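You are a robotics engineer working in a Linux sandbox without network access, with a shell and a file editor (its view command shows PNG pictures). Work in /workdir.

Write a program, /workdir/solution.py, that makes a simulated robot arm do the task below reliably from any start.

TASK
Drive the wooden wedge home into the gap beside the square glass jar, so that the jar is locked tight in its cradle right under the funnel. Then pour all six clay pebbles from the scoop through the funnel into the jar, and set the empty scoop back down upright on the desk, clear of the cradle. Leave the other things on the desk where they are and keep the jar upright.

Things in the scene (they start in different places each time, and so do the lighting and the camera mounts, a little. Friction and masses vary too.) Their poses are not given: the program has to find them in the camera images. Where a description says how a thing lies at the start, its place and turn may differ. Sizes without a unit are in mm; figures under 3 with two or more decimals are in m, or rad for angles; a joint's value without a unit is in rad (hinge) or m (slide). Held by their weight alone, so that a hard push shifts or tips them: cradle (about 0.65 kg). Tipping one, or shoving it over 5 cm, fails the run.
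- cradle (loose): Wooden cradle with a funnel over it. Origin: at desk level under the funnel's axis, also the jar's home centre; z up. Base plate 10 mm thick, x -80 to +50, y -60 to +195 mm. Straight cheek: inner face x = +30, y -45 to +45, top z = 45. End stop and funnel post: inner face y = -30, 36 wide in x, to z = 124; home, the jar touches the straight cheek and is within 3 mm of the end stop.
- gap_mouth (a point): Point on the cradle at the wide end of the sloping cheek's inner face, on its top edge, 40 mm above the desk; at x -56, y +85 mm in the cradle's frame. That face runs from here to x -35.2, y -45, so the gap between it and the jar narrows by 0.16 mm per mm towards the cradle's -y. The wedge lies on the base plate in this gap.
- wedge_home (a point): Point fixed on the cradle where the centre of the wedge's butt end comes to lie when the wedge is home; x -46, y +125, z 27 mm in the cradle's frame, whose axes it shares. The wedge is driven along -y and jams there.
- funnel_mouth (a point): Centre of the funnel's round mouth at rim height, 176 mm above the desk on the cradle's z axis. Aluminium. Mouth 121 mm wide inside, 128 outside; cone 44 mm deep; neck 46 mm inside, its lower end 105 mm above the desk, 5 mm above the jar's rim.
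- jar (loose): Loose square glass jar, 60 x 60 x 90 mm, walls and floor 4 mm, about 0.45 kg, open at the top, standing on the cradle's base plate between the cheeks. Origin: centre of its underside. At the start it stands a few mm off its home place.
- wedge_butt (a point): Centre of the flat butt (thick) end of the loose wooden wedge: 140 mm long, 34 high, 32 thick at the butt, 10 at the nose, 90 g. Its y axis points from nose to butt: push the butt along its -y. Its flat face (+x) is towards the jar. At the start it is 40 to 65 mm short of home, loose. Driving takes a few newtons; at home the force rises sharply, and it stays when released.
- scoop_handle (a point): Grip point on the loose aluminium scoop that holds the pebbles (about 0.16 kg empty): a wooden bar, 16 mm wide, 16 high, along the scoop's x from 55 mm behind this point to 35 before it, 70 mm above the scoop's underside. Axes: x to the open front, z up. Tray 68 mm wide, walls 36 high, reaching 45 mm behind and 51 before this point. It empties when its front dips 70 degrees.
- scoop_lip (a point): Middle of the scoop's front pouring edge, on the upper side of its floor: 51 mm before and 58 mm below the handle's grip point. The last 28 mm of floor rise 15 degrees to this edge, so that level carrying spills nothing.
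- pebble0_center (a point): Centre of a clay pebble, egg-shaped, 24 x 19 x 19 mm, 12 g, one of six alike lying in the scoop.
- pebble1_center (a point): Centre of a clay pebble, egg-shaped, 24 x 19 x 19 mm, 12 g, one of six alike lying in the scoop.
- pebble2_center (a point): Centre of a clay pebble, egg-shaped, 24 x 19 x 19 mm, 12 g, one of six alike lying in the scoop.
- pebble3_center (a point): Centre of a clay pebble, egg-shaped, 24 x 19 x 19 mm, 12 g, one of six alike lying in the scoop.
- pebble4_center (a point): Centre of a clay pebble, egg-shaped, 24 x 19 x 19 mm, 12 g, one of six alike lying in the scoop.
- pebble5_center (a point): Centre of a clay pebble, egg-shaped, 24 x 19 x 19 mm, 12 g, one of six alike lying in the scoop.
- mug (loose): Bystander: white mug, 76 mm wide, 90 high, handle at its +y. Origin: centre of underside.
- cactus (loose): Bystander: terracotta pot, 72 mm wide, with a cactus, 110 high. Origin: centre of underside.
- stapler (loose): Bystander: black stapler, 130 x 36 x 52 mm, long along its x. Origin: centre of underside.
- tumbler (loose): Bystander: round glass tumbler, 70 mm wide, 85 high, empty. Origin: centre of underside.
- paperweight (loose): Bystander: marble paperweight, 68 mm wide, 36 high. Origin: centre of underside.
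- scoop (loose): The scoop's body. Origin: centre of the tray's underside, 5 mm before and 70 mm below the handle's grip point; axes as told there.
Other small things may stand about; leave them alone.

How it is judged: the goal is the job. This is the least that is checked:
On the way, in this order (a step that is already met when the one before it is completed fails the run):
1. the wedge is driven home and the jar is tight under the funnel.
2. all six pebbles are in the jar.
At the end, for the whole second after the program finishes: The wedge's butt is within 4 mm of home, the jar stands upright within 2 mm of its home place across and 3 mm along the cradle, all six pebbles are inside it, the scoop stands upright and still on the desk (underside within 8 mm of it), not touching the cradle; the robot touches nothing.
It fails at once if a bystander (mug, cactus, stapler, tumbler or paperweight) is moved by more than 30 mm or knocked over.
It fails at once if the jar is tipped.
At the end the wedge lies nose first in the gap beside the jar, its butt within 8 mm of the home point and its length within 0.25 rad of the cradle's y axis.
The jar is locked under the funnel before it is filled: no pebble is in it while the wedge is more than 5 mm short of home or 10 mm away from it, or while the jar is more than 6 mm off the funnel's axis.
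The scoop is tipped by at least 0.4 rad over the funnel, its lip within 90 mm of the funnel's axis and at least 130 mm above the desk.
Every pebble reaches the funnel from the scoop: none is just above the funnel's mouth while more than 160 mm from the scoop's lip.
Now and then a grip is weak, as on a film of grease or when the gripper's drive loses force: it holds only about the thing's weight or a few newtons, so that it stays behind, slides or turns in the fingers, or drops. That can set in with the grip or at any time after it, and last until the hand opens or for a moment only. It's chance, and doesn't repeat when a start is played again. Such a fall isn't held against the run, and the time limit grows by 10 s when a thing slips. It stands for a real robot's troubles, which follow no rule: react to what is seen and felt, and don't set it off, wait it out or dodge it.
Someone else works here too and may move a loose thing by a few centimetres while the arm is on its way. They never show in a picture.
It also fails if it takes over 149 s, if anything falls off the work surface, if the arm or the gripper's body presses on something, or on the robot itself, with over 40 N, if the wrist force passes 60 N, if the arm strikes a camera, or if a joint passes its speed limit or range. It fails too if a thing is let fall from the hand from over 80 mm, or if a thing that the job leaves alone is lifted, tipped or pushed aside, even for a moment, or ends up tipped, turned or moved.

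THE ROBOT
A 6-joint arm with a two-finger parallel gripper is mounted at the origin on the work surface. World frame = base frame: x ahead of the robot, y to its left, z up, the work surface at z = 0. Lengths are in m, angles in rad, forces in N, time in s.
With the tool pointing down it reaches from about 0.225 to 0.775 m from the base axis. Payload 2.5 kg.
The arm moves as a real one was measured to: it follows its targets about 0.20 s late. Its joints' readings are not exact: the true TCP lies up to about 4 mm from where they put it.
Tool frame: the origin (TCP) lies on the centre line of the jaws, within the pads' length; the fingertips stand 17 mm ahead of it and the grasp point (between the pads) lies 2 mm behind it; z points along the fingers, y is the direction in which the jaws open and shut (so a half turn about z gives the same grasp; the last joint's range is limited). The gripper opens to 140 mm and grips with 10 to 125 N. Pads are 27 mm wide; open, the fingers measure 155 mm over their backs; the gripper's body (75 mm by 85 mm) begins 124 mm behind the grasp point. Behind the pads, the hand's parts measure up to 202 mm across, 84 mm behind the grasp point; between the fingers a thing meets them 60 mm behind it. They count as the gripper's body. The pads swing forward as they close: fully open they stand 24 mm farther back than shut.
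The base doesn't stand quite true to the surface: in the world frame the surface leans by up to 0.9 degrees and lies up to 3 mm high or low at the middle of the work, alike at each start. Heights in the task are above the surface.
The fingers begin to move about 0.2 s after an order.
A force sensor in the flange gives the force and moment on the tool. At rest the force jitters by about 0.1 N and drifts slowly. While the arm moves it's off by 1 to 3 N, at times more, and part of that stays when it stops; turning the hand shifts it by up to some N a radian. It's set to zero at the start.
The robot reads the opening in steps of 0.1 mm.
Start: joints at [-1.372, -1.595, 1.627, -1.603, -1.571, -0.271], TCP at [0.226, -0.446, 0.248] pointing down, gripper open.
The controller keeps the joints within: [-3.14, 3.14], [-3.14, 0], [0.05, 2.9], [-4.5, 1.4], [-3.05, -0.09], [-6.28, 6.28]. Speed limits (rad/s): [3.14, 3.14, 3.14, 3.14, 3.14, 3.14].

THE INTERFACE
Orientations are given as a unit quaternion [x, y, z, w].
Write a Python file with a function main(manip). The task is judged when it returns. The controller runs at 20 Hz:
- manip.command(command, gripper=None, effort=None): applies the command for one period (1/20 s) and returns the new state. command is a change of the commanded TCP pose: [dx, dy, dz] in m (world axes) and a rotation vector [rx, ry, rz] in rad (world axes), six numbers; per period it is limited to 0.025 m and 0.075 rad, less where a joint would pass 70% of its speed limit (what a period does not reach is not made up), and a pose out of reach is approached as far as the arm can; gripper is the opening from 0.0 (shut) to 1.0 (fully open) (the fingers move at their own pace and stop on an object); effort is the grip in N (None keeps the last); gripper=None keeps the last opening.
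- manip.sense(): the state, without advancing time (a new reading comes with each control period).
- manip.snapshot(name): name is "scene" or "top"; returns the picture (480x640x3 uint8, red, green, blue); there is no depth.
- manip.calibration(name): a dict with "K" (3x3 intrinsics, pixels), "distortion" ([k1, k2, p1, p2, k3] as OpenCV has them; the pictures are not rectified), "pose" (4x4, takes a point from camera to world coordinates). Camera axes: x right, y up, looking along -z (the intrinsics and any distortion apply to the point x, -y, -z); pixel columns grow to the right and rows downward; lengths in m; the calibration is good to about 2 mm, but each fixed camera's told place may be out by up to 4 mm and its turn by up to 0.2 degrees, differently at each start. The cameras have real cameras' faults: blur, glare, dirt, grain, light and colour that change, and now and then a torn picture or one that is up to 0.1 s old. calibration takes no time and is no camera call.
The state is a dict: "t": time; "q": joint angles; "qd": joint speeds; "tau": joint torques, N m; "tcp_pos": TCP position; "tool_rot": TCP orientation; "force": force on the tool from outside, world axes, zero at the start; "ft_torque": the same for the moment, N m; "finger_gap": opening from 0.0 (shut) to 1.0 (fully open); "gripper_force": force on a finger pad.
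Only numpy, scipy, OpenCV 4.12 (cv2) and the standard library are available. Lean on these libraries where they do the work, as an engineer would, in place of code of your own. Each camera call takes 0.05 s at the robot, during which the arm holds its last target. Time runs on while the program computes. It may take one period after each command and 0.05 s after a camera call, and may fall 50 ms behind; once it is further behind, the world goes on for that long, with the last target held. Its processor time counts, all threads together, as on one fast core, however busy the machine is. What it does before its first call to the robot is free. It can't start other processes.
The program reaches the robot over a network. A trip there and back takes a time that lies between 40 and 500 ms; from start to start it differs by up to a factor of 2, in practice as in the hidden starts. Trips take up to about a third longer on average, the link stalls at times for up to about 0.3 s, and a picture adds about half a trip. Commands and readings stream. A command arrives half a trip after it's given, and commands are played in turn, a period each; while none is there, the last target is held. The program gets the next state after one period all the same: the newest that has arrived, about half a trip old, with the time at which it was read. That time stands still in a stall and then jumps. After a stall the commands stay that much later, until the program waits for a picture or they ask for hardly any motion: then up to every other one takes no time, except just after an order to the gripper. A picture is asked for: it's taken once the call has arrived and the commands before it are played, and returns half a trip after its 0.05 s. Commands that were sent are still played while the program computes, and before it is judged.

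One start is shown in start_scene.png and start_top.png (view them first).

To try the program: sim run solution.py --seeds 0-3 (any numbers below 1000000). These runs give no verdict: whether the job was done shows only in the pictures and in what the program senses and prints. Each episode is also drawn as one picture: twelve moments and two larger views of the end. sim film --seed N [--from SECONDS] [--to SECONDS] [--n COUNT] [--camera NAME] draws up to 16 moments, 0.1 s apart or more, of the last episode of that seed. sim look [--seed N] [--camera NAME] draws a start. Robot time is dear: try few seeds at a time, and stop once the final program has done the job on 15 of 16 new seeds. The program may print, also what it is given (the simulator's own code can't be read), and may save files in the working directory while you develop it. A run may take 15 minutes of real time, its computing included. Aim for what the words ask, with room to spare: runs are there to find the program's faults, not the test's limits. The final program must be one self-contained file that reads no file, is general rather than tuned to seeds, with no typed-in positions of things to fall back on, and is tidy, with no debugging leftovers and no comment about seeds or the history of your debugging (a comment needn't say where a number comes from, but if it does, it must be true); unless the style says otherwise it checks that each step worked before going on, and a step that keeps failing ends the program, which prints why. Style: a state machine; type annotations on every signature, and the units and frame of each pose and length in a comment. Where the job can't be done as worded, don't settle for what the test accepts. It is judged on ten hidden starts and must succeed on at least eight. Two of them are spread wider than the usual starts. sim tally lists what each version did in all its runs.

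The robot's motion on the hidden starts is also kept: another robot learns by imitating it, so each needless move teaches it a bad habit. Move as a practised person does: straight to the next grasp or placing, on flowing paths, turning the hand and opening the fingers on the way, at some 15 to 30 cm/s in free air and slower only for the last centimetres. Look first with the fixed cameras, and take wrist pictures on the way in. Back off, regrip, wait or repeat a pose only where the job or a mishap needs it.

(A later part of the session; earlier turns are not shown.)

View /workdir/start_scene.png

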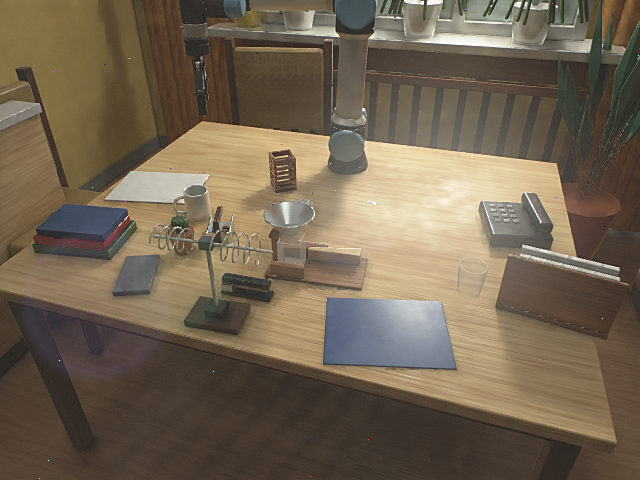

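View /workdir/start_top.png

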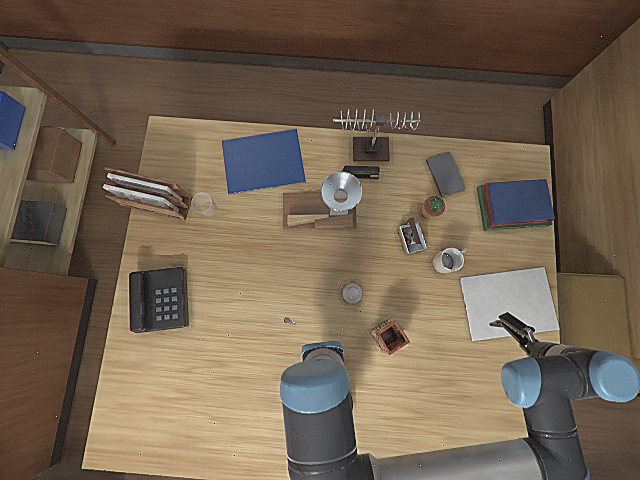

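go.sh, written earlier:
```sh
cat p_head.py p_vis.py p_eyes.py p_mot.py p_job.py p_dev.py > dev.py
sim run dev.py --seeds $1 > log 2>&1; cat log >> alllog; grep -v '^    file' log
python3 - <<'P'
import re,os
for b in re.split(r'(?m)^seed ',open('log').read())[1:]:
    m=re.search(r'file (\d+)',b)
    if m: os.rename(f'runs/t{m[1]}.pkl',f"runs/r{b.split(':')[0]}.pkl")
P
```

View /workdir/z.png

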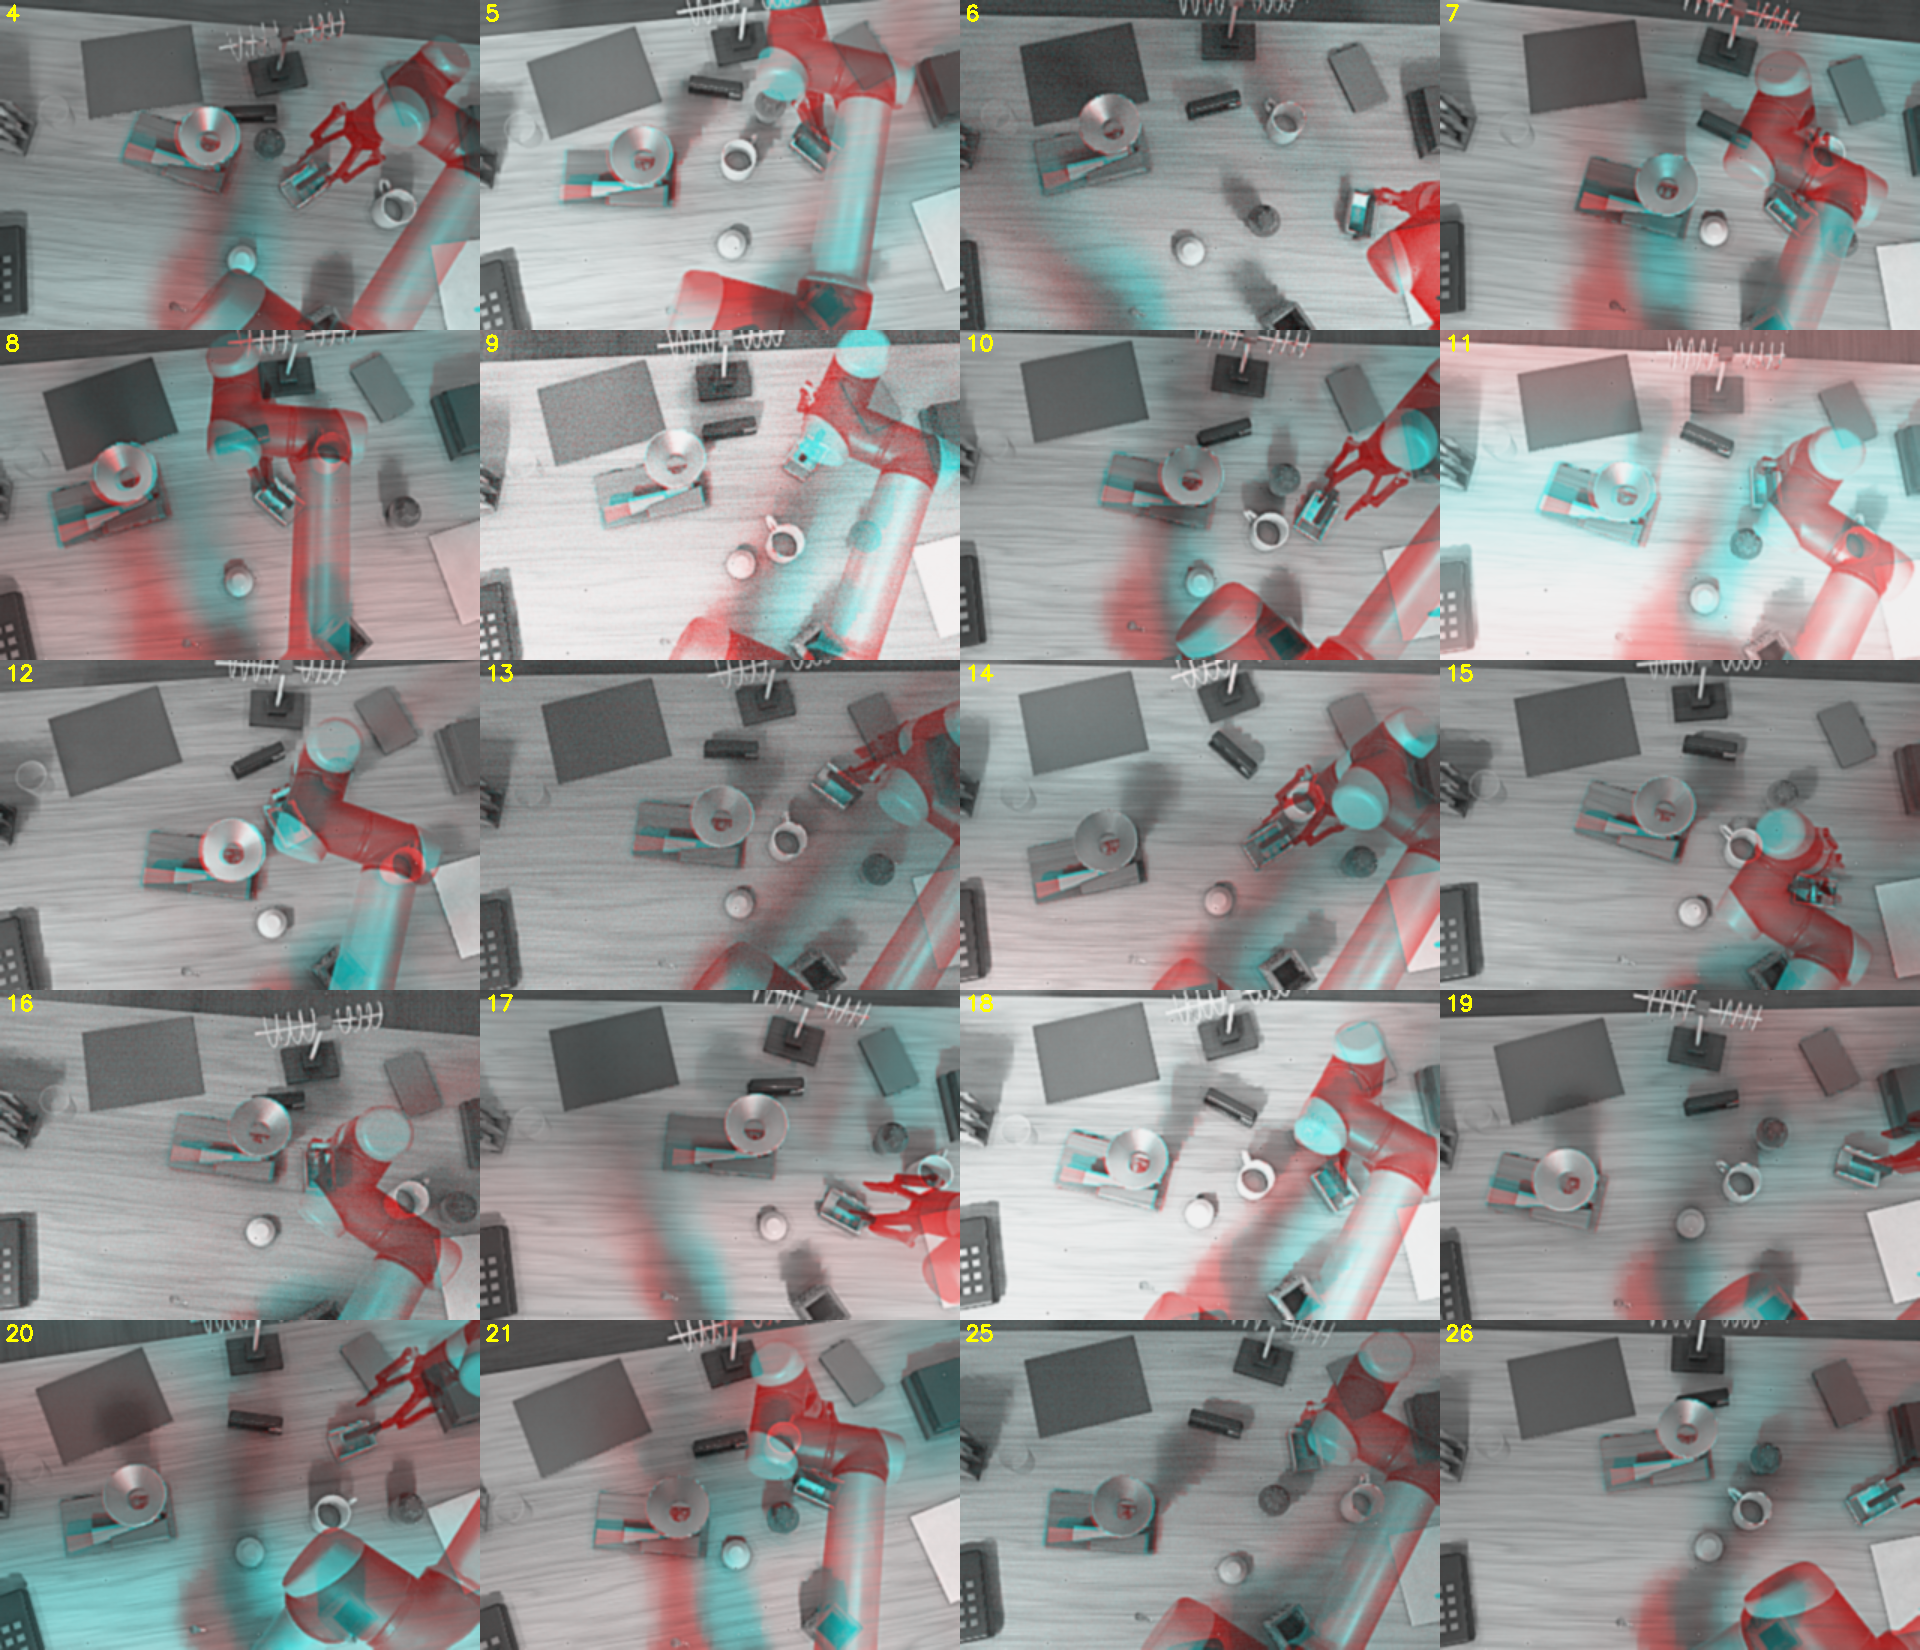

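```bash
cd /workdir; cat > build.sh <<'E'
cat p_head.py p_vis.py p_eyes.py p_mot.py p_job.py | grep -Ev '^\s+log\(' > solution.py
E
bash build.sh; wc solution.py; awk 'length>120{print FILENAME": "FNR": "length}' solution.py; sed -n 125,720p solution.py
```

```bash
cd /workdir; bash go.sh 27-31 | grep -Ev ' (SURVEY|REACH_WEDGE|DRIVE_WEDGE|GRIP|POUR|REACH_SCOOP|CARRY|INSPECT)$'
```

```text
 1110  7158 56641 solution.py
solution.py: 355: 123
solution.py: 799: 121
    return np.array([q1, q2, q3, q4, q5, q6])


def arm_capsules(q: Array, opening: float) -> list[tuple[Array, Array, float]]:
    """Arm and hand as capsules (end, end, radius), world m; opening is the pads' gap in m."""
    links = link_frames(q)
    shoulder, elbow, wrist1, wrist2, wrist3, tcp = (link[:3, 3] for link in links[1:])
    side, along, jaw = links[1][:3, 2], links[6][:3, 2], links[6][:3, 0]
    capsules = [(shoulder + 0.138 * side, elbow + 0.138 * side, 0.062),
                (elbow - 0.03 * side, elbow + 0.16 * side, 0.065), (elbow, wrist1, 0.046),
                (wrist1 - 0.02 * side, wrist2, 0.044),
                (wrist2 - 0.03 * links[4][:3, 2], wrist3, 0.044),
                (wrist3 + 0.03 * -along, tcp - 0.16 * along, 0.044)]
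    for sign in (-1, 1):
        knuckle = tcp - 0.085 * along + sign * (0.04 + opening / 3) * jaw
        pad = tcp + sign * opening / 2 * jaw
        capsules += [(tcp - 0.14 * along, knuckle, 0.02), (knuckle, pad - 0.05 * along, 0.018),
                     (pad - 0.05 * along, pad + 0.006 * along, 0.013)]
    return capsules


# ---------------------------------------------------------------- pictures

WORKSPACE = (0.15, 0.78, -0.65, 0.65)  # x0, x1, y0, y1 of the desk that is searched, world m
DESK_PLANE = (0.0, -0.015, -0.001)  # world z (m) = a x + b y + c, triangulated with the two cameras
COLOUR_GAIN = (2 * np.eye(3) - 1 / 3).astype(np.float32)  # weighs a change of hue twice a change of shade


def desk_height(places: Any) -> Any:
    """World z (m) of the desk at places (x, y in world m)."""
    return np.asarray(places)[..., :2] @ DESK_PLANE[:2] + DESK_PLANE[2]


def on_desk(place: Array, yaw: float) -> Array:
    """World pose (m) of a thing standing on the desk at place (x, y in world m), turned by yaw (rad)."""
    return frame((place[0], place[1], desk_height(place)), yaw)


class View:
    """One calibrated picture, with the pixels that the arm covers marked."""

    def __init__(self, name: str, picture: Array, calibration: dict[str, Any], q: Array, opening: float) -> None:
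        """q (rad) and opening (m between the pads) are the arm's at the time of the picture."""
        self.name = name
        self.hand = link_frames(q)[-1] @ frame(yaw=-np.pi / 2) @ TURN_OVER  # world pose, m
        self.intrinsics = np.asarray(calibration["K"], float)
        self.distortion = np.asarray(calibration["distortion"], float)
        self.pose = np.array(calibration["pose"], float)  # camera in the world, m
        self.picture = picture
        self.log = np.log(cv2.GaussianBlur(picture.astype(np.float32), (0, 0), 0.7) + 20)
        self.free = np.ones(picture.shape[:2], np.uint8)
        for start, end, radius in arm_capsules(q, opening):
            centres = np.linspace(start, end, 16)
            depths = (self.pose[:3, 3] - centres) @ self.pose[:3, 2]
            for pixel, depth in zip(self.project(centres), depths):
                size = int(self.intrinsics[0, 0] * radius / max(depth, 0.1)) + 2
                cv2.circle(self.free, tuple(int(v) for v in pixel.clip(-5e3, 5e3)), size, 0, -1)

    def project(self, points: Array) -> Array:
        """Pixels (column, row) of world points (m), for any leading shape."""
        local = (points - self.pose[:3, 3]) @ self.pose[:3, :3]
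        x, y = -local[..., 0] / local[..., 2], local[..., 1] / local[..., 2]
        k1, k2, p1, p2, k3 = self.distortion
        r2 = np.minimum(x * x + y * y, 1.5)
        radial = 1 + r2 * (k1 + r2 * (k2 + r2 * k3))
        u = x * radial + 2 * p1 * x * y + p2 * (r2 + 2 * x * x)
        v = y * radial + p1 * (r2 + 2 * y * y) + 2 * p2 * x * y
        return (np.stack([u, v], -1) * self.intrinsics.diagonal()[:2] + self.intrinsics[:2, 2]).astype(np.float32)

    def contrast(self, pixels: Array, across: Array) -> Array:
        """Colour step over edge pieces; each row of pixels lists their first, second, third, then fourth points."""
        step = sample(self.log, pixels + across) - sample(self.log, pixels - across)
        step = step.reshape(len(pixels), 4, -1, 3).mean(1) @ COLOUR_GAIN
        return np.sqrt(np.einsum("ijk,ijk->ij", step, step))

    @cached_property
    def materials(self) -> dict[str, Array]:
        """Per-pixel evidence (0 to 1) of each material, from its colour beside the desk's."""
        x0, x1, y0, y1 = WORKSPACE
        desk = np.stack(np.meshgrid(np.linspace(x0, x1, 30), np.linspace(y0, y1, 30), [0.0]), -1)[:, :, 0]
        red, green, blue = cv2.split(cv2.GaussianBlur(self.log, (0, 0), 0.6))
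        warmth, redness = (red + green) / 2 - blue, red - green
        warmth -= np.median(sample(warmth, self.project(desk)))
        redness -= np.median(sample(redness, self.project(desk)))
        small = cv2.resize(self.picture[..., 1], None, fx=0.25, fy=0.25, interpolation=cv2.INTER_AREA)
        shade = green - np.log(cv2.resize(cv2.medianBlur(small, 25), green.shape[::-1]) + np.float32(20))
        metal = np.clip((-warmth - 0.08) / 0.15, 0, 1) * np.clip((warmth + 0.75) / 0.15, 0, 1)
        brown = np.clip((redness - 0.02) / 0.07, 0, 1)
        dark = np.clip((-shade - 0.3) / 0.4, 0, 1) * np.clip((redness + 0.12) / 0.1, 0, 1)
        return {"metal": metal, "brown": brown, "dark": dark, "other": np.maximum(metal, dark)}


def sample(image: Array, pixels: Array) -> Array:
    """Interpolated values of an image at pixels of shape (rows, columns, 2); zero outside."""
    return cv2.remap(image, pixels, None, cv2.INTER_LINEAR)


# ---------------------------------------------------------------- shapes of the things

@dataclass
class Shape:
    """What the cameras can see of a thing, in its own frame. The builders take mm and store m."""
    edges: list[Array] = field(default_factory=list)  # short straight pieces, 4 points each
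    solids: list[Array] = field(default_factory=list)  # convex parts as half-spaces
    patches: list[tuple[str, float, float, list[Array]]] = field(default_factory=list)  # see patch()

    def line(self, corners: Array) -> None:
        """Add the edges along a chain of corners."""
        for start, end in zip(corners[:-1], corners[1:]):
            pieces = max(1, round(float(np.linalg.norm(end - start)) / 18))
            along = (np.arange(4 * pieces) + 0.5) / (4 * pieces)
            self.edges += list((start + along[:, None] * (end - start)).reshape(pieces, 4, 3) * MM)

    def loop(self, corners: Array) -> None:
        """Add the edges around a closed outline."""
        self.line(np.vstack([corners, corners[:1]]))

    def solid(self, corners: Array) -> None:
        """Add a convex part that hides what lies behind it."""
        self.solids.append(np.unique(ConvexHull(corners * MM).equations.round(9), axis=0))

    def prism(self, outline: Array, z0: float, z1: float, outlined: bool = True) -> None:
        """Add an upright convex part, with its edges if outlined."""
        low, high = at_height(outline, z0), at_height(outline, z1)
        self.solid(np.vstack([low, high]))
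        if outlined:
            self.loop(high)
            if z1 - z0 > 12:
                self.loop(low)
                for pair in zip(low, high):
                    self.line(np.array(pair))

    def patch(self, material: str, z: float, weight: float, *outlines: Array) -> None:
        """Say that a material shows from above at height z; nested outlines cut holes."""
        self.patches.append((material, z * MM, weight, [outline * MM for outline in outlines]))

    def hides(self, points: Array, eye: Array) -> Array:
        """Which of the points (m) the solids hide from the eye (m), both in the shape's frame."""
        hidden = np.zeros(points.shape[:-1], bool)
        for planes in self.solids:
            outside = points @ planes[:, :3].T + planes[:, 3] + 0.4 * MM
            rate = (eye - points) @ planes[:, :3].T + 1e-12
            crossing = -outside / rate
            enter = np.where(rate < 0, crossing, 0).max(-1).clip(0)
            hidden |= enter < np.where(rate > 0, crossing, 1).min(-1)
        return hidden


def cradle_shape() -> Shape:
    """Cradle frame: origin on the desk under the funnel, y towards the wedge's butt."""
    shape = Shape()
    shape.prism(rectangle(-80, 50, -60, 195), 0, 10)
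    shape.line(at_height(rectangle(-80, 50, -60, 195), 0)[1:3])
    shape.prism(rectangle(30, 44, -45, 45), 10, 45)
    shape.prism(np.array([[-74, -45], [-35.2, -45], [-56, 85], [-74, 85]]), 10, 40)
    shape.prism(rectangle(-18, 18, -44, -30), 10, 124)
    shape.prism(rectangle(-30, 30, -30, 30), 10, 100, outlined=False)  # the jar
    shape.prism(np.array([[-66, 185], [-40, 20], [-30, 20], [-30, 185]]), 10, 44, outlined=False)  # the wedge's lane
    shape.solid(np.vstack([at_height(circle(62), 175), at_height(circle(25), 132)]))
    for _ in range(2):  # the rim is the surest edge, so it counts twice
        shape.loop(at_height(circle(63.5), 176))
    shape.patch("metal", 176, 1.0, circle(60), circle(36))
    shape.patch("metal", 176, -1.0, circle(84), circle(68))
    shape.patch("brown", 10, 0.7, rectangle(-20, 45, 90, 190))
    shape.patch("brown", 40, 0.3, rectangle(-75, -55, -40, 80))
    shape.patch("brown", 44, -0.3, rectangle(-52, -38, 90, 125))
    shape.patch("brown", 10, -0.5, rectangle(58, 75, 90, 195), rectangle(-105, -88, -40, 195),
                rectangle(-80, 50, 203, 220))
    return shape


def wedge_shape() -> Shape:
    """Wedge frame: origin on the desk under the centre of the butt, y from nose to butt."""
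    shape = Shape()
    outline = np.array([[-4.7, -72], [-16, 0], [16, 0], [16, -72]])
    shape.prism(outline, 10, 44, outlined=False)
    shape.line(at_height(outline, 44))
    shape.line(at_height(outline[1:], 10))
    for corner in outline[1:3]:
        shape.line(np.array([[*corner, 10], [*corner, 44]]))
    shape.line(at_height(outline[1:3], 44))  # the butt's edge counts twice
    return shape


def scoop_shape() -> Shape:
    """Scoop frame: origin in the middle of the tray's underside, x towards the lip."""
    shape = Shape()
    shape.prism(rectangle(-60, 30, -8, 8), 62, 78)
    shape.prism(rectangle(-62, -50, -8, 8), 2, 70)
    for y0, y1 in ((-34, -31), (31, 34)):
        shape.prism(rectangle(-50, 46, y0, y1), 0, 36)
    shape.prism(rectangle(-50, -47, -34, 34), 0, 36)
    shape.line(np.array([[46, -31, 12], [46, 31, 12]], float))
    shape.patch("dark", 74, 1.0, rectangle(-58, 28, -6, 6))
    shape.patch("metal", 74, -0.5, rectangle(-58, 28, -5, 5))
    shape.patch("metal", 32, 1.0, rectangle(-50, 46, -35, -28), rectangle(-50, 46, 28, 35))
    shape.patch("metal", 10, 0.6, rectangle(22, 44, -30, 30))
    shape.patch("dark", 14, 0.4, rectangle(-44, 16, -25, 25))
    shape.patch("other", 25, -1.0, rectangle(-78, 70, -58, 58), rectangle(-66, 56, -44, 44))
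    return shape


CRADLE, WEDGE, SCOOP = cradle_shape(), wedge_shape(), scoop_shape()
FUNNEL_RIM, FUNNEL_RADIUS = 0.176, 0.064  # m above the desk, m
BUTT_HOME = np.array([-0.046, 0.125])  # x, y of the driven wedge's butt, cradle frame, m
HANDLE = np.array([-0.005, 0.0, 0.070])  # grip point, scoop frame, m
LIP = np.array([0.046, 0.0, 0.012])  # pouring edge, scoop frame, m


def swung(scoop: Array, pitch: float) -> Array:
    """A scoop's pose (m) after its front has dipped by pitch (rad) about the grip point."""
    return scoop @ frame(HANDLE, 0, pitch) @ frame(-HANDLE)


def dip_of(scoop: Array) -> float:
    """How far (rad) the x axis of a pose points below its parent's x-y plane."""
    return float(-np.arcsin(scoop[2, 0]))


# ---------------------------------------------------------------- finding things

class Finder:
    """Matches a shape's colour patches over the whole desk, at every heading."""

    YAWS = np.radians(np.arange(0, 360, 10))

    def __init__(self, shape: Shape, cell: float) -> None:
        """cell is the search grid's spacing in m."""
        self.shape = shape
        margin = max(np.abs(outline).max() for *_, outlines in shape.patches for outline in outlines) * 0.6
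        self.xs, self.ys = (low - margin + cell * np.arange(fft.next_fast_len(int((high - low + 2 * margin) / cell), True))
                            for low, high in (WORKSPACE[:2], WORKSPACE[2:]))  # world m
        self.size = (len(self.ys), len(self.xs))
        centre = np.array(self.size[::-1]) // 2
        self.kernels = np.zeros((len(shape.patches), len(self.YAWS), len(self.ys), centre[0] + 1), np.complex64)
        for k, yaw in enumerate(self.YAWS):
            turn = frame(yaw=yaw)[:2, :2]
            for n, (_, _, weight, outlines) in enumerate(shape.patches):
                kernel = np.zeros(self.size, np.float32)
                cv2.fillPoly(kernel, [((outline @ turn.T / cell + centre) * 16).round().astype(np.int32)
                                      for outline in outlines], 1, shift=4)
                self.kernels[n, k] = fft.rfft2(fft.ifftshift(kernel * weight / kernel.sum())).conj()

    def candidates(self, view: View, count: int, allowed: Callable[[Array], Array]) -> list[tuple[float, Array]]:
        """The best matches (score, world pose in m) among the places (x, y in world m) allowed."""
        places = np.stack(np.meshgrid(self.xs, self.ys), -1).astype(np.float32)
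        spectrum = np.zeros_like(self.kernels[0])
        for kernels, (material, z, _, _) in zip(self.kernels, self.shape.patches):
            pixels = view.project(np.dstack([places, desk_height(places) + z]))
            spectrum += kernels * fft.rfft2(sample(view.materials[material] * view.free, pixels))
        x0, x1, y0, y1 = WORKSPACE
        valid = allowed(places) & (places > (x0, y0)).all(-1) & (places < (x1, y1)).all(-1)
        scores, places = fft.irfft2(spectrum, self.size)[:, valid], places[valid]
        matches = []
        for _ in range(count):
            k, n = np.unravel_index(scores.argmax(), scores.shape)
            matches.append((float(scores[k, n]), on_desk(places[n], self.YAWS[k])))
            scores[np.ix_(np.abs(wrap(self.YAWS - self.YAWS[k])) < 0.6,
                          np.linalg.norm(places - places[n], axis=1) < 0.025)] = -np.inf
        return matches


class EdgeFit:
    """Scores moves of a shape from a world pose (m) by the contrast across its visible edges."""

    def __init__(self, shape: Shape, pose: Array, views: Sequence[View]) -> None:
        self.pose = pose
        self.tracks = []
        edges = np.array(shape.edges)
        for view in views:
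            pixels = view.project(apply(pose, edges))
            eye = apply(np.linalg.inv(pose), view.pose[:3, 3])
            seen = ~shape.hides(edges, eye) & (sample(view.free, pixels) > 0)
            tangent = pixels[:, -1] - pixels[:, 0]
            length = np.linalg.norm(tangent, axis=1)
            keep = (seen.sum(1) >= 3) & (length > 1.5)
            if keep.any():
                normal = (tangent[keep] / length[keep, None])[:, ::-1] * np.float32([1, -1])
                normal, points = np.tile(normal, (4, 1)), edges[keep].transpose(1, 0, 2).reshape(-1, 3)
< truncated lines 283-314 >
...e
    for blur in np.linspace(1.6, 0.9, 6):
        moves = mean + sigma * rng.standard_normal((population, 5))
        moves[0] = mean
        elite = moves[np.argsort(-fit.score(moves, float(blur)))[:8]]
        mean, sigma = elite.mean(0), 0.75 * elite.std(0) + 0.25 * sigma
    return float(fit.score(mean[None])[0]), fit.moved(mean)


def sweep(shape: Shape, pose: Array, views: Sequence[View], axes: Sequence[Any], count: int) -> list[Array]:
    """The best world poses (m) on a grid of moves about a pose, one axis for each part of a move."""
    fit = EdgeFit(shape, pose, views)
    moves = np.stack(np.meshgrid(*axes), -1).reshape(-1, 5)
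    scores = np.concatenate([fit.score(batch, 1.6) for batch in np.array_split(moves, len(moves) // 100 + 1)])
    poses = []
    for _ in range(count):
        best = moves[scores.argmax()]
        poses.append(fit.moved(best))
        scores[np.linalg.norm((moves - best) * (1, 1, 1, 0.06, 0.06), axis=1) < 0.012] = -1
    return poses


def best_of(fits: Sequence[tuple[float, Array]]) -> tuple[float, Array]:
    """The (score, pose) with the highest score."""
    return max(fits, key=lambda fit: fit[0])


def butt_along(cradle: Array, views: Sequence[View]) -> float:
    """Where the wedge's butt lies along the y axis (m) of a cradle at a world pose (m)."""
    middle = cradle @ frame((-0.050, 0.155, 0))
    axes = (np.linspace(-0.009, 0.006, 6), np.arange(-0.036, 0.046, 0.003), 0, (-0.04, 0, 0.04), 0)
    wedge = best_of([refine(WEDGE, start, views, (0.002, 0.002, 0, 0.02, 0), 100)
                     for start in sweep(WEDGE, middle, views, axes, 3)])[1]
    return float((np.linalg.inv(cradle) @ wedge)[1, 3])


def scoop_in_hand(expected: Array, views: Sequence[View], swing: float) -> tuple[float, Array]:
    """Score and world pose (m) of the held scoop, which may have slid, or swung level by up to swing (rad)."""
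    spread = (0.003, 0.002, 0.003, 0.01, 0.04)
    score, pose = refine(SCOOP, expected, views, spread)
    fits = [(score + 0.04, pose)]  # favoured, as a slip is rare
    for pitch in np.arange(0.2, -swing - 0.3, -0.2):
        axes = (np.arange(-0.016, 0.025, 0.004), 0, np.arange(-0.028, 0.009, 0.004), 0, 0)
        fits.append(refine(SCOOP, sweep(SCOOP, swung(expected, pitch), views, axes, 1)[0], views, spread, 40))
    return best_of(fits)


def funnel_blocked(cradle: Array, view: View) -> bool:
    """Whether clay shows in the throat of the funnel, seen from the side; cradle is a world pose (m)."""
    def redness(points: Array) -> float:
        colours = sample(view.log, view.project(apply(cradle, points)[None]))[0]
        return float(np.mean(colours[:, 0] - colours[:, 1]))

    return redness(at_height(circle(0.012), 0.148)) > redness(at_height(circle(0.035), FUNNEL_RIM)) + 0.1


def count_strays(before: View, after: View, ignored: Sequence[tuple[Shape, Array]]) -> int:
    """How many pebble-sized spots of clay colour are new on the desk, outside the ignored (shape, world pose in m)."""
    def spots(view: View) -> Array:
        clay = 3 * view.log[..., 0] - 4 * view.log[..., 1]
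        return cv2.morphologyEx(cv2.GaussianBlur(clay, (0, 0), 1.5), cv2.MORPH_TOPHAT, np.ones((13, 13)))

    region = np.zeros_like(after.free)
    cv2.fillConvexPoly(region, after.project(at_height(rectangle(*WORKSPACE), 0)).astype(np.int32), 1)
    for shape, pose in ignored:
        outline = cv2.convexHull(after.project(apply(pose, np.vstack(shape.edges))))
        cv2.fillConvexPoly(region, outline.astype(np.int32), 0)
    region = cv2.erode(region & cv2.erode(before.free & after.free, np.ones((21, 21))), np.ones((7, 7)))
    new = (spots(after) - cv2.dilate(spots(before), np.ones((3, 3))) > 0.4) & (after.materials["brown"] > 0.5)
    blobs = cv2.connectedComponentsWithStats(new * region)[2][1:]
    return sum(area >= 8 and max(width, height) <= 14 for _, _, width, height, area in blobs.tolist())


def clearance(cradle: Array, places: Array) -> Array:
    """Distance (m) of places (x, y in world m) from the base plate of a cradle at a world pose (m)."""
    local = (places - cradle[:2, 3]) @ cradle[:2, :2]
    return np.linalg.norm(local - local.clip((-0.080, -0.060), (0.050, 0.195)), axis=-1)


@dataclass
class Sighting:
    """The cradle and the scoop as found in a pair of pictures of the whole desk."""
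    views: list[View]
    cradle: Array  # world pose, m
    scoop: Array  # world pose, m
    scoop_merit: float


class Eyes:
    """Takes pictures and finds the cradle and the scoop in them."""

    CAMERAS = ("top", "scene")
    SHIFT = (0.003, 0.003, 0, 0.04, 0)  # spread of a fit for a thing on the desk: m, m, m, rad, rad
    GOOD_FIT = 0.33

    def __init__(self, manip: Any) -> None:
        self.manip = manip
        self.finders = {"cradle": Finder(CRADLE, 0.006), "scoop": Finder(SCOOP, 0.004)}
        self.offsets = {name: np.zeros(3) for name in self.CAMERAS}  # corrections of the cameras' places, world m
        self.sightings: list[Sighting] = []

    def look(self, cameras: Sequence[str] = CAMERAS) -> list[View]:
        """New pictures from the named cameras."""
        views = []
        for name in cameras:
            picture, state = self.manip.snapshot(name), self.manip.sense()
            view = View(name, picture, self.manip.calibration(name), state["q"], state["finger_gap"] * FULL_OPENING)
            view.pose[:3, 3] += self.offsets[name]
            views.append(view)
        return views

    def find(self, name: str, views: Sequence[View], allowed: Callable[[Array], Array],
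             count: int) -> tuple[float, Array]:
        """Merit and world pose (m) of the best of count matches, by colour from above and edges in all views."""
        finder, fits = self.finders[name], []
        for colour, start in finder.candidates(views[0], count, allowed):
            edges, pose = refine(finder.shape, start, views, (0.004, 0.004, 0, 0.07, 0))
            fits.append((colour + 5 * edges, pose))
        return best_of(fits)

    def survey(self) -> Sighting | None:
        """Search the whole desk; the cradle, seen by both cameras, also serves to make them agree."""
        views = self.look()
        funnel = self.find("cradle", views[:1], lambda places: places[..., 0] > 0, 3)[1]
        turned = [sweep(CRADLE, funnel @ frame(yaw=yaw), views[:1], (0, 0, 0, np.linspace(-0.4, 0.4, 41), 0), 1)[0]
                  for yaw in np.radians(np.arange(0, 360, 45))]
        cradle = best_of([refine(CRADLE, pose, views[:1], self.SHIFT, 40) for pose in turned])[1]
        side_score, from_side = refine(CRADLE, cradle, views[1:], (0.007, 0.005, 0, 0.01, 0), 200)
        if side_score < self.GOOD_FIT:
            return None
        gap = (from_side - cradle)[:3, 3]
        shift = gap * (0.3, 0.5, 0)  # the oblique camera judges world x, its line of sight, less well
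        for view, correction in zip(views, (shift, shift - gap)):
            view.pose[:3, 3] += correction
            self.offsets[view.name] += correction
        cradle = refine(CRADLE, frame(shift) @ cradle, views, (0.001, 0.001, 0, 0.01, 0), 40)[1]
        merit, scoop = self.find("scoop", views, lambda places: clearance(cradle, places) > 0.025, 6)
        sighting = Sighting(views, cradle, scoop, merit)
        if not self.believable(sighting):
            return None
        self.sightings.append(sighting)
        return sighting

    def believable(self, sighting: Sighting) -> bool:
        """Whether the match is the upright scoop, and not some clutter that was there from the start."""
        score = EdgeFit(SCOOP, sighting.scoop, sighting.views).as_posed()
        if not self.sightings:
            return score > self.GOOD_FIT
        first = self.sightings[0]
        is_old = (distance(sighting.scoop, first.scoop) > 0.03
                  and EdgeFit(SCOOP, sighting.scoop, first.views).as_posed() > 0.9 * score)
        return score > self.GOOD_FIT and sighting.scoop_merit > 0.8 * first.scoop_merit and not is_old

    def track(self, name: str, expected: Array, views: Sequence[View]) -> Array | None:
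        """World pose (m) of a thing expected at a world pose, searched for nearby if it fits there no longer."""
        shape, last, cameras = self.finders[name].shape, self.sightings[-1], [view.name for view in views]
        usual = EdgeFit(shape, getattr(last, name), [view for view in last.views if view.name in cameras]).as_posed()
        score, pose = refine(shape, expected, views, self.SHIFT, 200)
        if score < 0.88 * usual:
            steps = np.arange(-0.06, 0.061, 0.006)
            starts = sweep(shape, expected, views, (steps, steps, 0, np.linspace(-0.3, 0.3, 7), 0), 5)
            fits = [refine(shape, start, views, self.SHIFT, 50)[1] for start in starts]
            score, pose = best_of([(score, pose)] + [refine(shape, fit, views, self.SHIFT, 100) for fit in fits])
        return pose if score > 0.8 * usual else None

    def recheck(self, cameras: Sequence[str], **expected: Array) -> tuple[list[View], dict[str, Array]] | None:
        """New views and world poses (m) of the named things; a surprise is confirmed with both cameras."""
        for chosen in (cameras, self.CAMERAS):
            views = self.look(chosen)
            poses = {name: self.track(name, pose, views) for name, pose in expected.items()}
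            found = all(pose is not None for pose in poses.values())
            if found and all(distance(poses[name], pose) < 0.015 for name, pose in expected.items()):
                break
        return (views, poses) if found else None


# ---------------------------------------------------------------- motion

PERIOD = 0.05  # s
FAST, CARRY, SLOW = 0.28, 0.22, 0.08  # m/s
TURN_RATE = 1.1  # rad/s


@dataclass
class Stop:
    """A point on a path, with the pace on the way to it."""
    hand: Array  # world pose, m
    speed: float = FAST  # m/s
    turn_rate: float = TURN_RATE  # rad/s
    opening: float | None = None  # gap (m) that the pads take on the way


def raised(pose: Array, height: float) -> Array:
    """A world pose moved up by height (m)."""
    return frame((0, 0, height)) @ pose


def trajectory(start: Array, stops: Sequence[Stop], blend: float) -> list[tuple[int, Array]]:
    """Leg number and world hand pose (m) for each period, along straight legs with corners rounded over blend (s)."""
    poses = np.array([start] + [stop.hand for stop in stops])
    angles = Rotation.from_matrix(poses[:, :3, :3]).as_euler("ZYX")[:, :2]
    knots = np.c_[poses[:, :3, 3], np.unwrap(angles, axis=0)]
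    times = np.cumsum([0.0] + [max(np.linalg.norm(leg[:3]) / stop.speed, np.linalg.norm(leg[3:]) / stop.turn_rate, 1e-3)
                               for leg, stop in zip(np.diff(knots, axis=0), stops)])
    window = np.hanning(round(blend / PERIOD) + 2)[1:-1]
    ticks = np.arange(1 - len(window), np.ceil(times[-1] / PERIOD) + len(window)) * PERIOD
    rows = np.array([np.convolve(np.interp(ticks, times, knot), window / window.sum(), "valid") for knot in knots.T]).T
    legs = np.searchsorted(times[1:-1], ticks[len(window) // 2:])
    return [(int(leg), frame(row[:3], row[3], row[4])) for leg, row in zip(legs[1:], rows[1:])]


class Arm:
    """Streams hand poses to the controller and keeps the newest reading."""

    def __init__(self, manip: Any) -> None:
        self.manip = manip
        self.state = manip.sense()
        self.target = self.hand  # commanded hand pose, world m

    @property
    def hand(self) -> Array:
        """The hand's measured world pose, m."""
        tcp = frame(self.state["tcp_pos"])
        tcp[:3, :3] = Rotation.from_quat(self.state["tool_rot"]).as_matrix()
        return tcp @ TURN_OVER

    @property
    def opening(self) -> float:
        """The measured gap between the pads, m."""
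        return float(self.state["finger_gap"]) * FULL_OPENING

    def step(self, hand: Array, opening: float | None = None, effort: float | None = None) -> None:
        """Command a world hand pose (m) for one period, and optionally the pads' gap (m) and grip (N)."""
        turn = Rotation.from_matrix(hand[:3, :3] @ self.target[:3, :3].T).as_rotvec()
        self.state = self.manip.command(np.r_[hand[:3, 3] - self.target[:3, 3], turn],
                                        None if opening is None else opening / FULL_OPENING, effort)
        self.target = hand

    def move(self, stops: Sequence[Stop], blend: float = 0.5, abort: Callable[[], bool] | None = None) -> int:
        """Follow a path with corners rounded over blend (s); the number of stops passed before abort, if any."""
        ordered = -1
        for leg, hand in trajectory(self.target, stops, blend):
            self.step(hand, stops[leg].opening if leg != ordered else None)
            ordered = leg
            if abort is not None and abort():
                return leg
        return len(stops)

    def wait(self, done: Callable[[], bool], limit: float) -> bool:
        """Hold still until done, for at most limit (s)."""
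        for _ in range(round(limit / PERIOD)):
            if done():
                return True
            self.step(self.target)
        return done()

    def arrived(self) -> bool:
        """Whether the readings have caught up with the target to within 5 mm."""
        return bool(np.linalg.norm((self.hand - self.target)[:3, 3]) < 0.005)


# ---------------------------------------------------------------- planning

TRAVEL_HEIGHT = 0.235  # of the empty hand's TCP, m above the desk
PUSH_HEIGHT = 0.041  # of the TCP while driving the wedge, m above the desk
PAD_WIDTH = 0.027  # m
CHEEK_SLOPE = 0.16  # m across the cradle per m along it
GRIP_DEPTH = 0.006  # m that the TCP reaches past the handle's centre
APPROACH_OPENING = 0.056  # m between the pads on the way to the handle
CLEAR_OF_CLUTTER = 0.14  # m of lift that takes the scoop over the things around it
FAR_SIDE = (0.77, 0.27)  # world m: beyond this x the arm keeps above this z, as tall things stand there
LOWEST_WRIST = 0.25  # world z (m) that the wrist's joints stay above
JOINT_MARGIN = np.array([0.3, 0.3, 0.4, 0.25, 0.4, 0.4])  # rad kept from the joints' limits
# The pour: tilt (degrees), the lip's distance before the funnel's axis (m) and above its rim (m).
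POUR = ((0, 0.085, 0.045), (12, 0.028, 0.030), (25, 0.026, 0.018), (40, 0.025, 0.014),
        (55, 0.023, 0.014), (68, 0.021, 0.014), (82, 0.019, 0.014))
POUR_RATES = (0.6, 0.3, 0.25, 0.25, 0.45, 0.6)  # rad/s from each of these to the next


def past_funnel(far: Array, near: Array, cradle: Array, height: float, keep_off: float) -> Array:
    """Hand pose near, moved to height (m above the desk) where a path from far may start to sink to it.

    That is where the path has left the circle of radius keep_off (m) about the funnel. Poses are world m.
    """
    offset = (far - near)[:2, 3]
    length = max(float(np.linalg.norm(offset)), 1e-6)
```

```text
seed 27: ran (34.34 s, 1.06 s of it while the program computed)
  peaks (forces smoothed over 0.04 s; joint_speed as a share of its limit): {'wrist_N': 3.35, 'joint_speed': 0.32}
    1.7 cradle [ 0.515  0.11  -0.003] -0.08 scoop [ 0.652 -0.156  0.001] 1.19 butt 0.1831
    6.2 track cradle 0.44 0.44 [-0.4 -2.3  0. ] 0.004
    10.0 jam True -0.0124 [3.8]
    10.0 plan 30 100
    14.7 track cradle 0.49 0.48 [ 0.6 -6.3  0. ] 0.026
    14.7 track scoop 0.4 0.41 [-0.4 -0.4  0. ] 0.011
    14.8 butt 0.1216
    19.8 track cradle 0.44 0.44 [-0.4 -1.2  0. ] -0.001
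    19.9 hold 0.46 [ 4.  -9.4 -0.1] -0.9
    25.5 hold 0.5 [ 2.5 -2.7  2.7] -3.8
    25.5 SET_DOWN
    32.7 track cradle 0.49 0.48 [-0. -0.  0.] -0.0
    32.7 track scoop 0.44 0.41 [ 0.6 -3.2  0. ] -0.009
    32.7 end 0.1216
    Done
seed 28: ran (40.33 s, 1.07 s of it while the program computed)
  peaks (forces smoothed over 0.04 s; joint_speed as a share of its limit): {'wrist_N': 11.08, 'joint_speed': 0.31}
    1.4 cradle [ 0.509  0.045 -0.002] 0.19 scoop [ 0.585 -0.142  0.001] -1.95 butt 0.1807
    5.3 track cradle 0.49 0.49 [1.4 0.1 0. ] 0.015
    9.0 jam True -0.0114 [4.8]
    9.1 plan 20 280
    13.1 track cradle 0.52 0.52 [ 2.1 -3.1  0. ] 0.015
    13.1 track scoop 0.42 0.41 [4.5 6.9 0. ] -0.053
    13.1 butt 0.1256
    18.4 track cradle 0.5 0.49 [ 1.4 -0.4  0. ] 0.02
    18.5 hold 0.57 [  2.2 -19.1   3.4] 1.4
    24.0 hold 0.5 [ -1.2   6.2 -13.8] -3.7
    24.6 hold 0.5 [ -0.9   4.6 -14.8] -2.5
    The scoop has shifted in the fingers
    24.6 SET_DOWN
    38.8 track cradle 0.54 0.52 [-0.3 -0.   0. ] -0.001
    38.8 track scoop 0.41 0.41 [-7.5 -5.1  0. ] -0.03
    38.8 end 0.1255
    Done
seed 29: ran (33.42 s, 1.02 s of it while the program computed)
  peaks (forces smoothed over 0.04 s; joint_speed as a share of its limit): {'wrist_N': 3.59, 'joint_speed': 0.36}
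    1.6 cradle [ 0.551  0.017 -0.001] -0.13 scoop [ 0.613 -0.193  0.002] 0.13 butt 0.1722
    5.7 track cradle 0.48 0.48 [-1.3 -2.1  0. ] -0.014
    9.1 jam True -0.0101 [4.3]
    9.2 plan 10 80
    13.5 track cradle 0.52 0.5 [ 0.1 -5.3  0. ] 0.009
    13.5 track scoop 0.42 0.45 [ 0.2 -3.7  0. ] -0.073
    13.5 butt 0.123
    18.7 track cradle 0.49 0.48 [ 0.6 -1.9  0. ] 0.002
    18.8 hold 0.5 [ 0.6 -3.6  1.7] -2.0
    24.4 hold 0.44 [-0.6 -1.7  5.4] -4.7
    24.4 SET_DOWN
    31.8 track cradle 0.52 0.5 [ 0.1 -0.   0. ] -0.001
    31.8 track scoop 0.44 0.45 [-4.7  4.8  0. ] 0.021
    31.8 end 0.1228
    Done
seed 30: ran (38.51 s, 1.09 s of it while the program computed)
  peaks (forces smoothed over 0.04 s; joint_speed as a share of its limit): {'wrist_N': 33.87, 'joint_speed': 0.37}
    2.0 cradle [ 0.534  0.217 -0.004] 0.05 scoop [ 0.539 -0.34   0.004] 2.7 butt 0.1784
    6.8 track cradle 0.49 0.49 [-0.2  0.1  0. ] -0.012
    10.5 jam True -0.0106 [4.6]
    10.5 plan 20 120
    16.1 track cradle 0.51 0.51 [ 1.8 -5.1  0. ] 0.034
    16.1 track scoop 0.45 0.44 [-0.5  0.   0. ] -0.018
    16.1 butt 0.1269
    22.3 track cradle 0.48 0.49 [-0.3  0.1  0. ] -0.011
    22.4 hold 0.5 [ 3.  -4.8  0.3] -2.9
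    28.3 hold 0.5 [ 3.  -5.9  5.7] -6.8
    28.3 SET_DOWN
    36.8 track cradle 0.5 0.51 [-0. -0.  0.] -0.001
    36.8 track scoop 0.44 0.44 [ 3.5 -0.   0. ] -0.034
    36.9 end 0.1258
    Done
seed 31: ran (33.78 s, 1.11 s of it while the program computed)
  peaks (forces smoothed over 0.04 s; joint_speed as a share of its limit): {'wrist_N': 5.3, 'joint_speed': 0.42}
    1.4 cradle [ 0.53   0.065 -0.002] -0.03 scoop [ 0.487 -0.201  0.002] -0.74 butt 0.1741
    5.5 track cradle 0.49 0.48 [ 0.5 -0.1  0. ] 0.009
    8.7 jam True -0.0082 [4.9]
    8.7 plan 0 280
    13.0 track cradle 0.51 0.52 [ 1.6 -4.8  0. ] 0.039
    13.0 track scoop 0.5 0.49 [-1.9 -1.8  0. ] -0.006
    13.1 butt 0.1255
    18.8 track cradle 0.51 0.48 [-1.  -0.2  0. ] -0.005
    18.8 hold 0.6 [-2.5 -1.9  2.9] -1.0
    24.4 hold 0.6 [-0.8  5.8  5. ] -4.3
    24.4 SET_DOWN
    32.2 track cradle 0.51 0.52 [-0.6 -0.3  0. ] -0.002
    32.2 track scoop 0.5 0.49 [-0.6  3.5  0. ] -0.032
    32.2 end 0.1247
    Done
5 run
```

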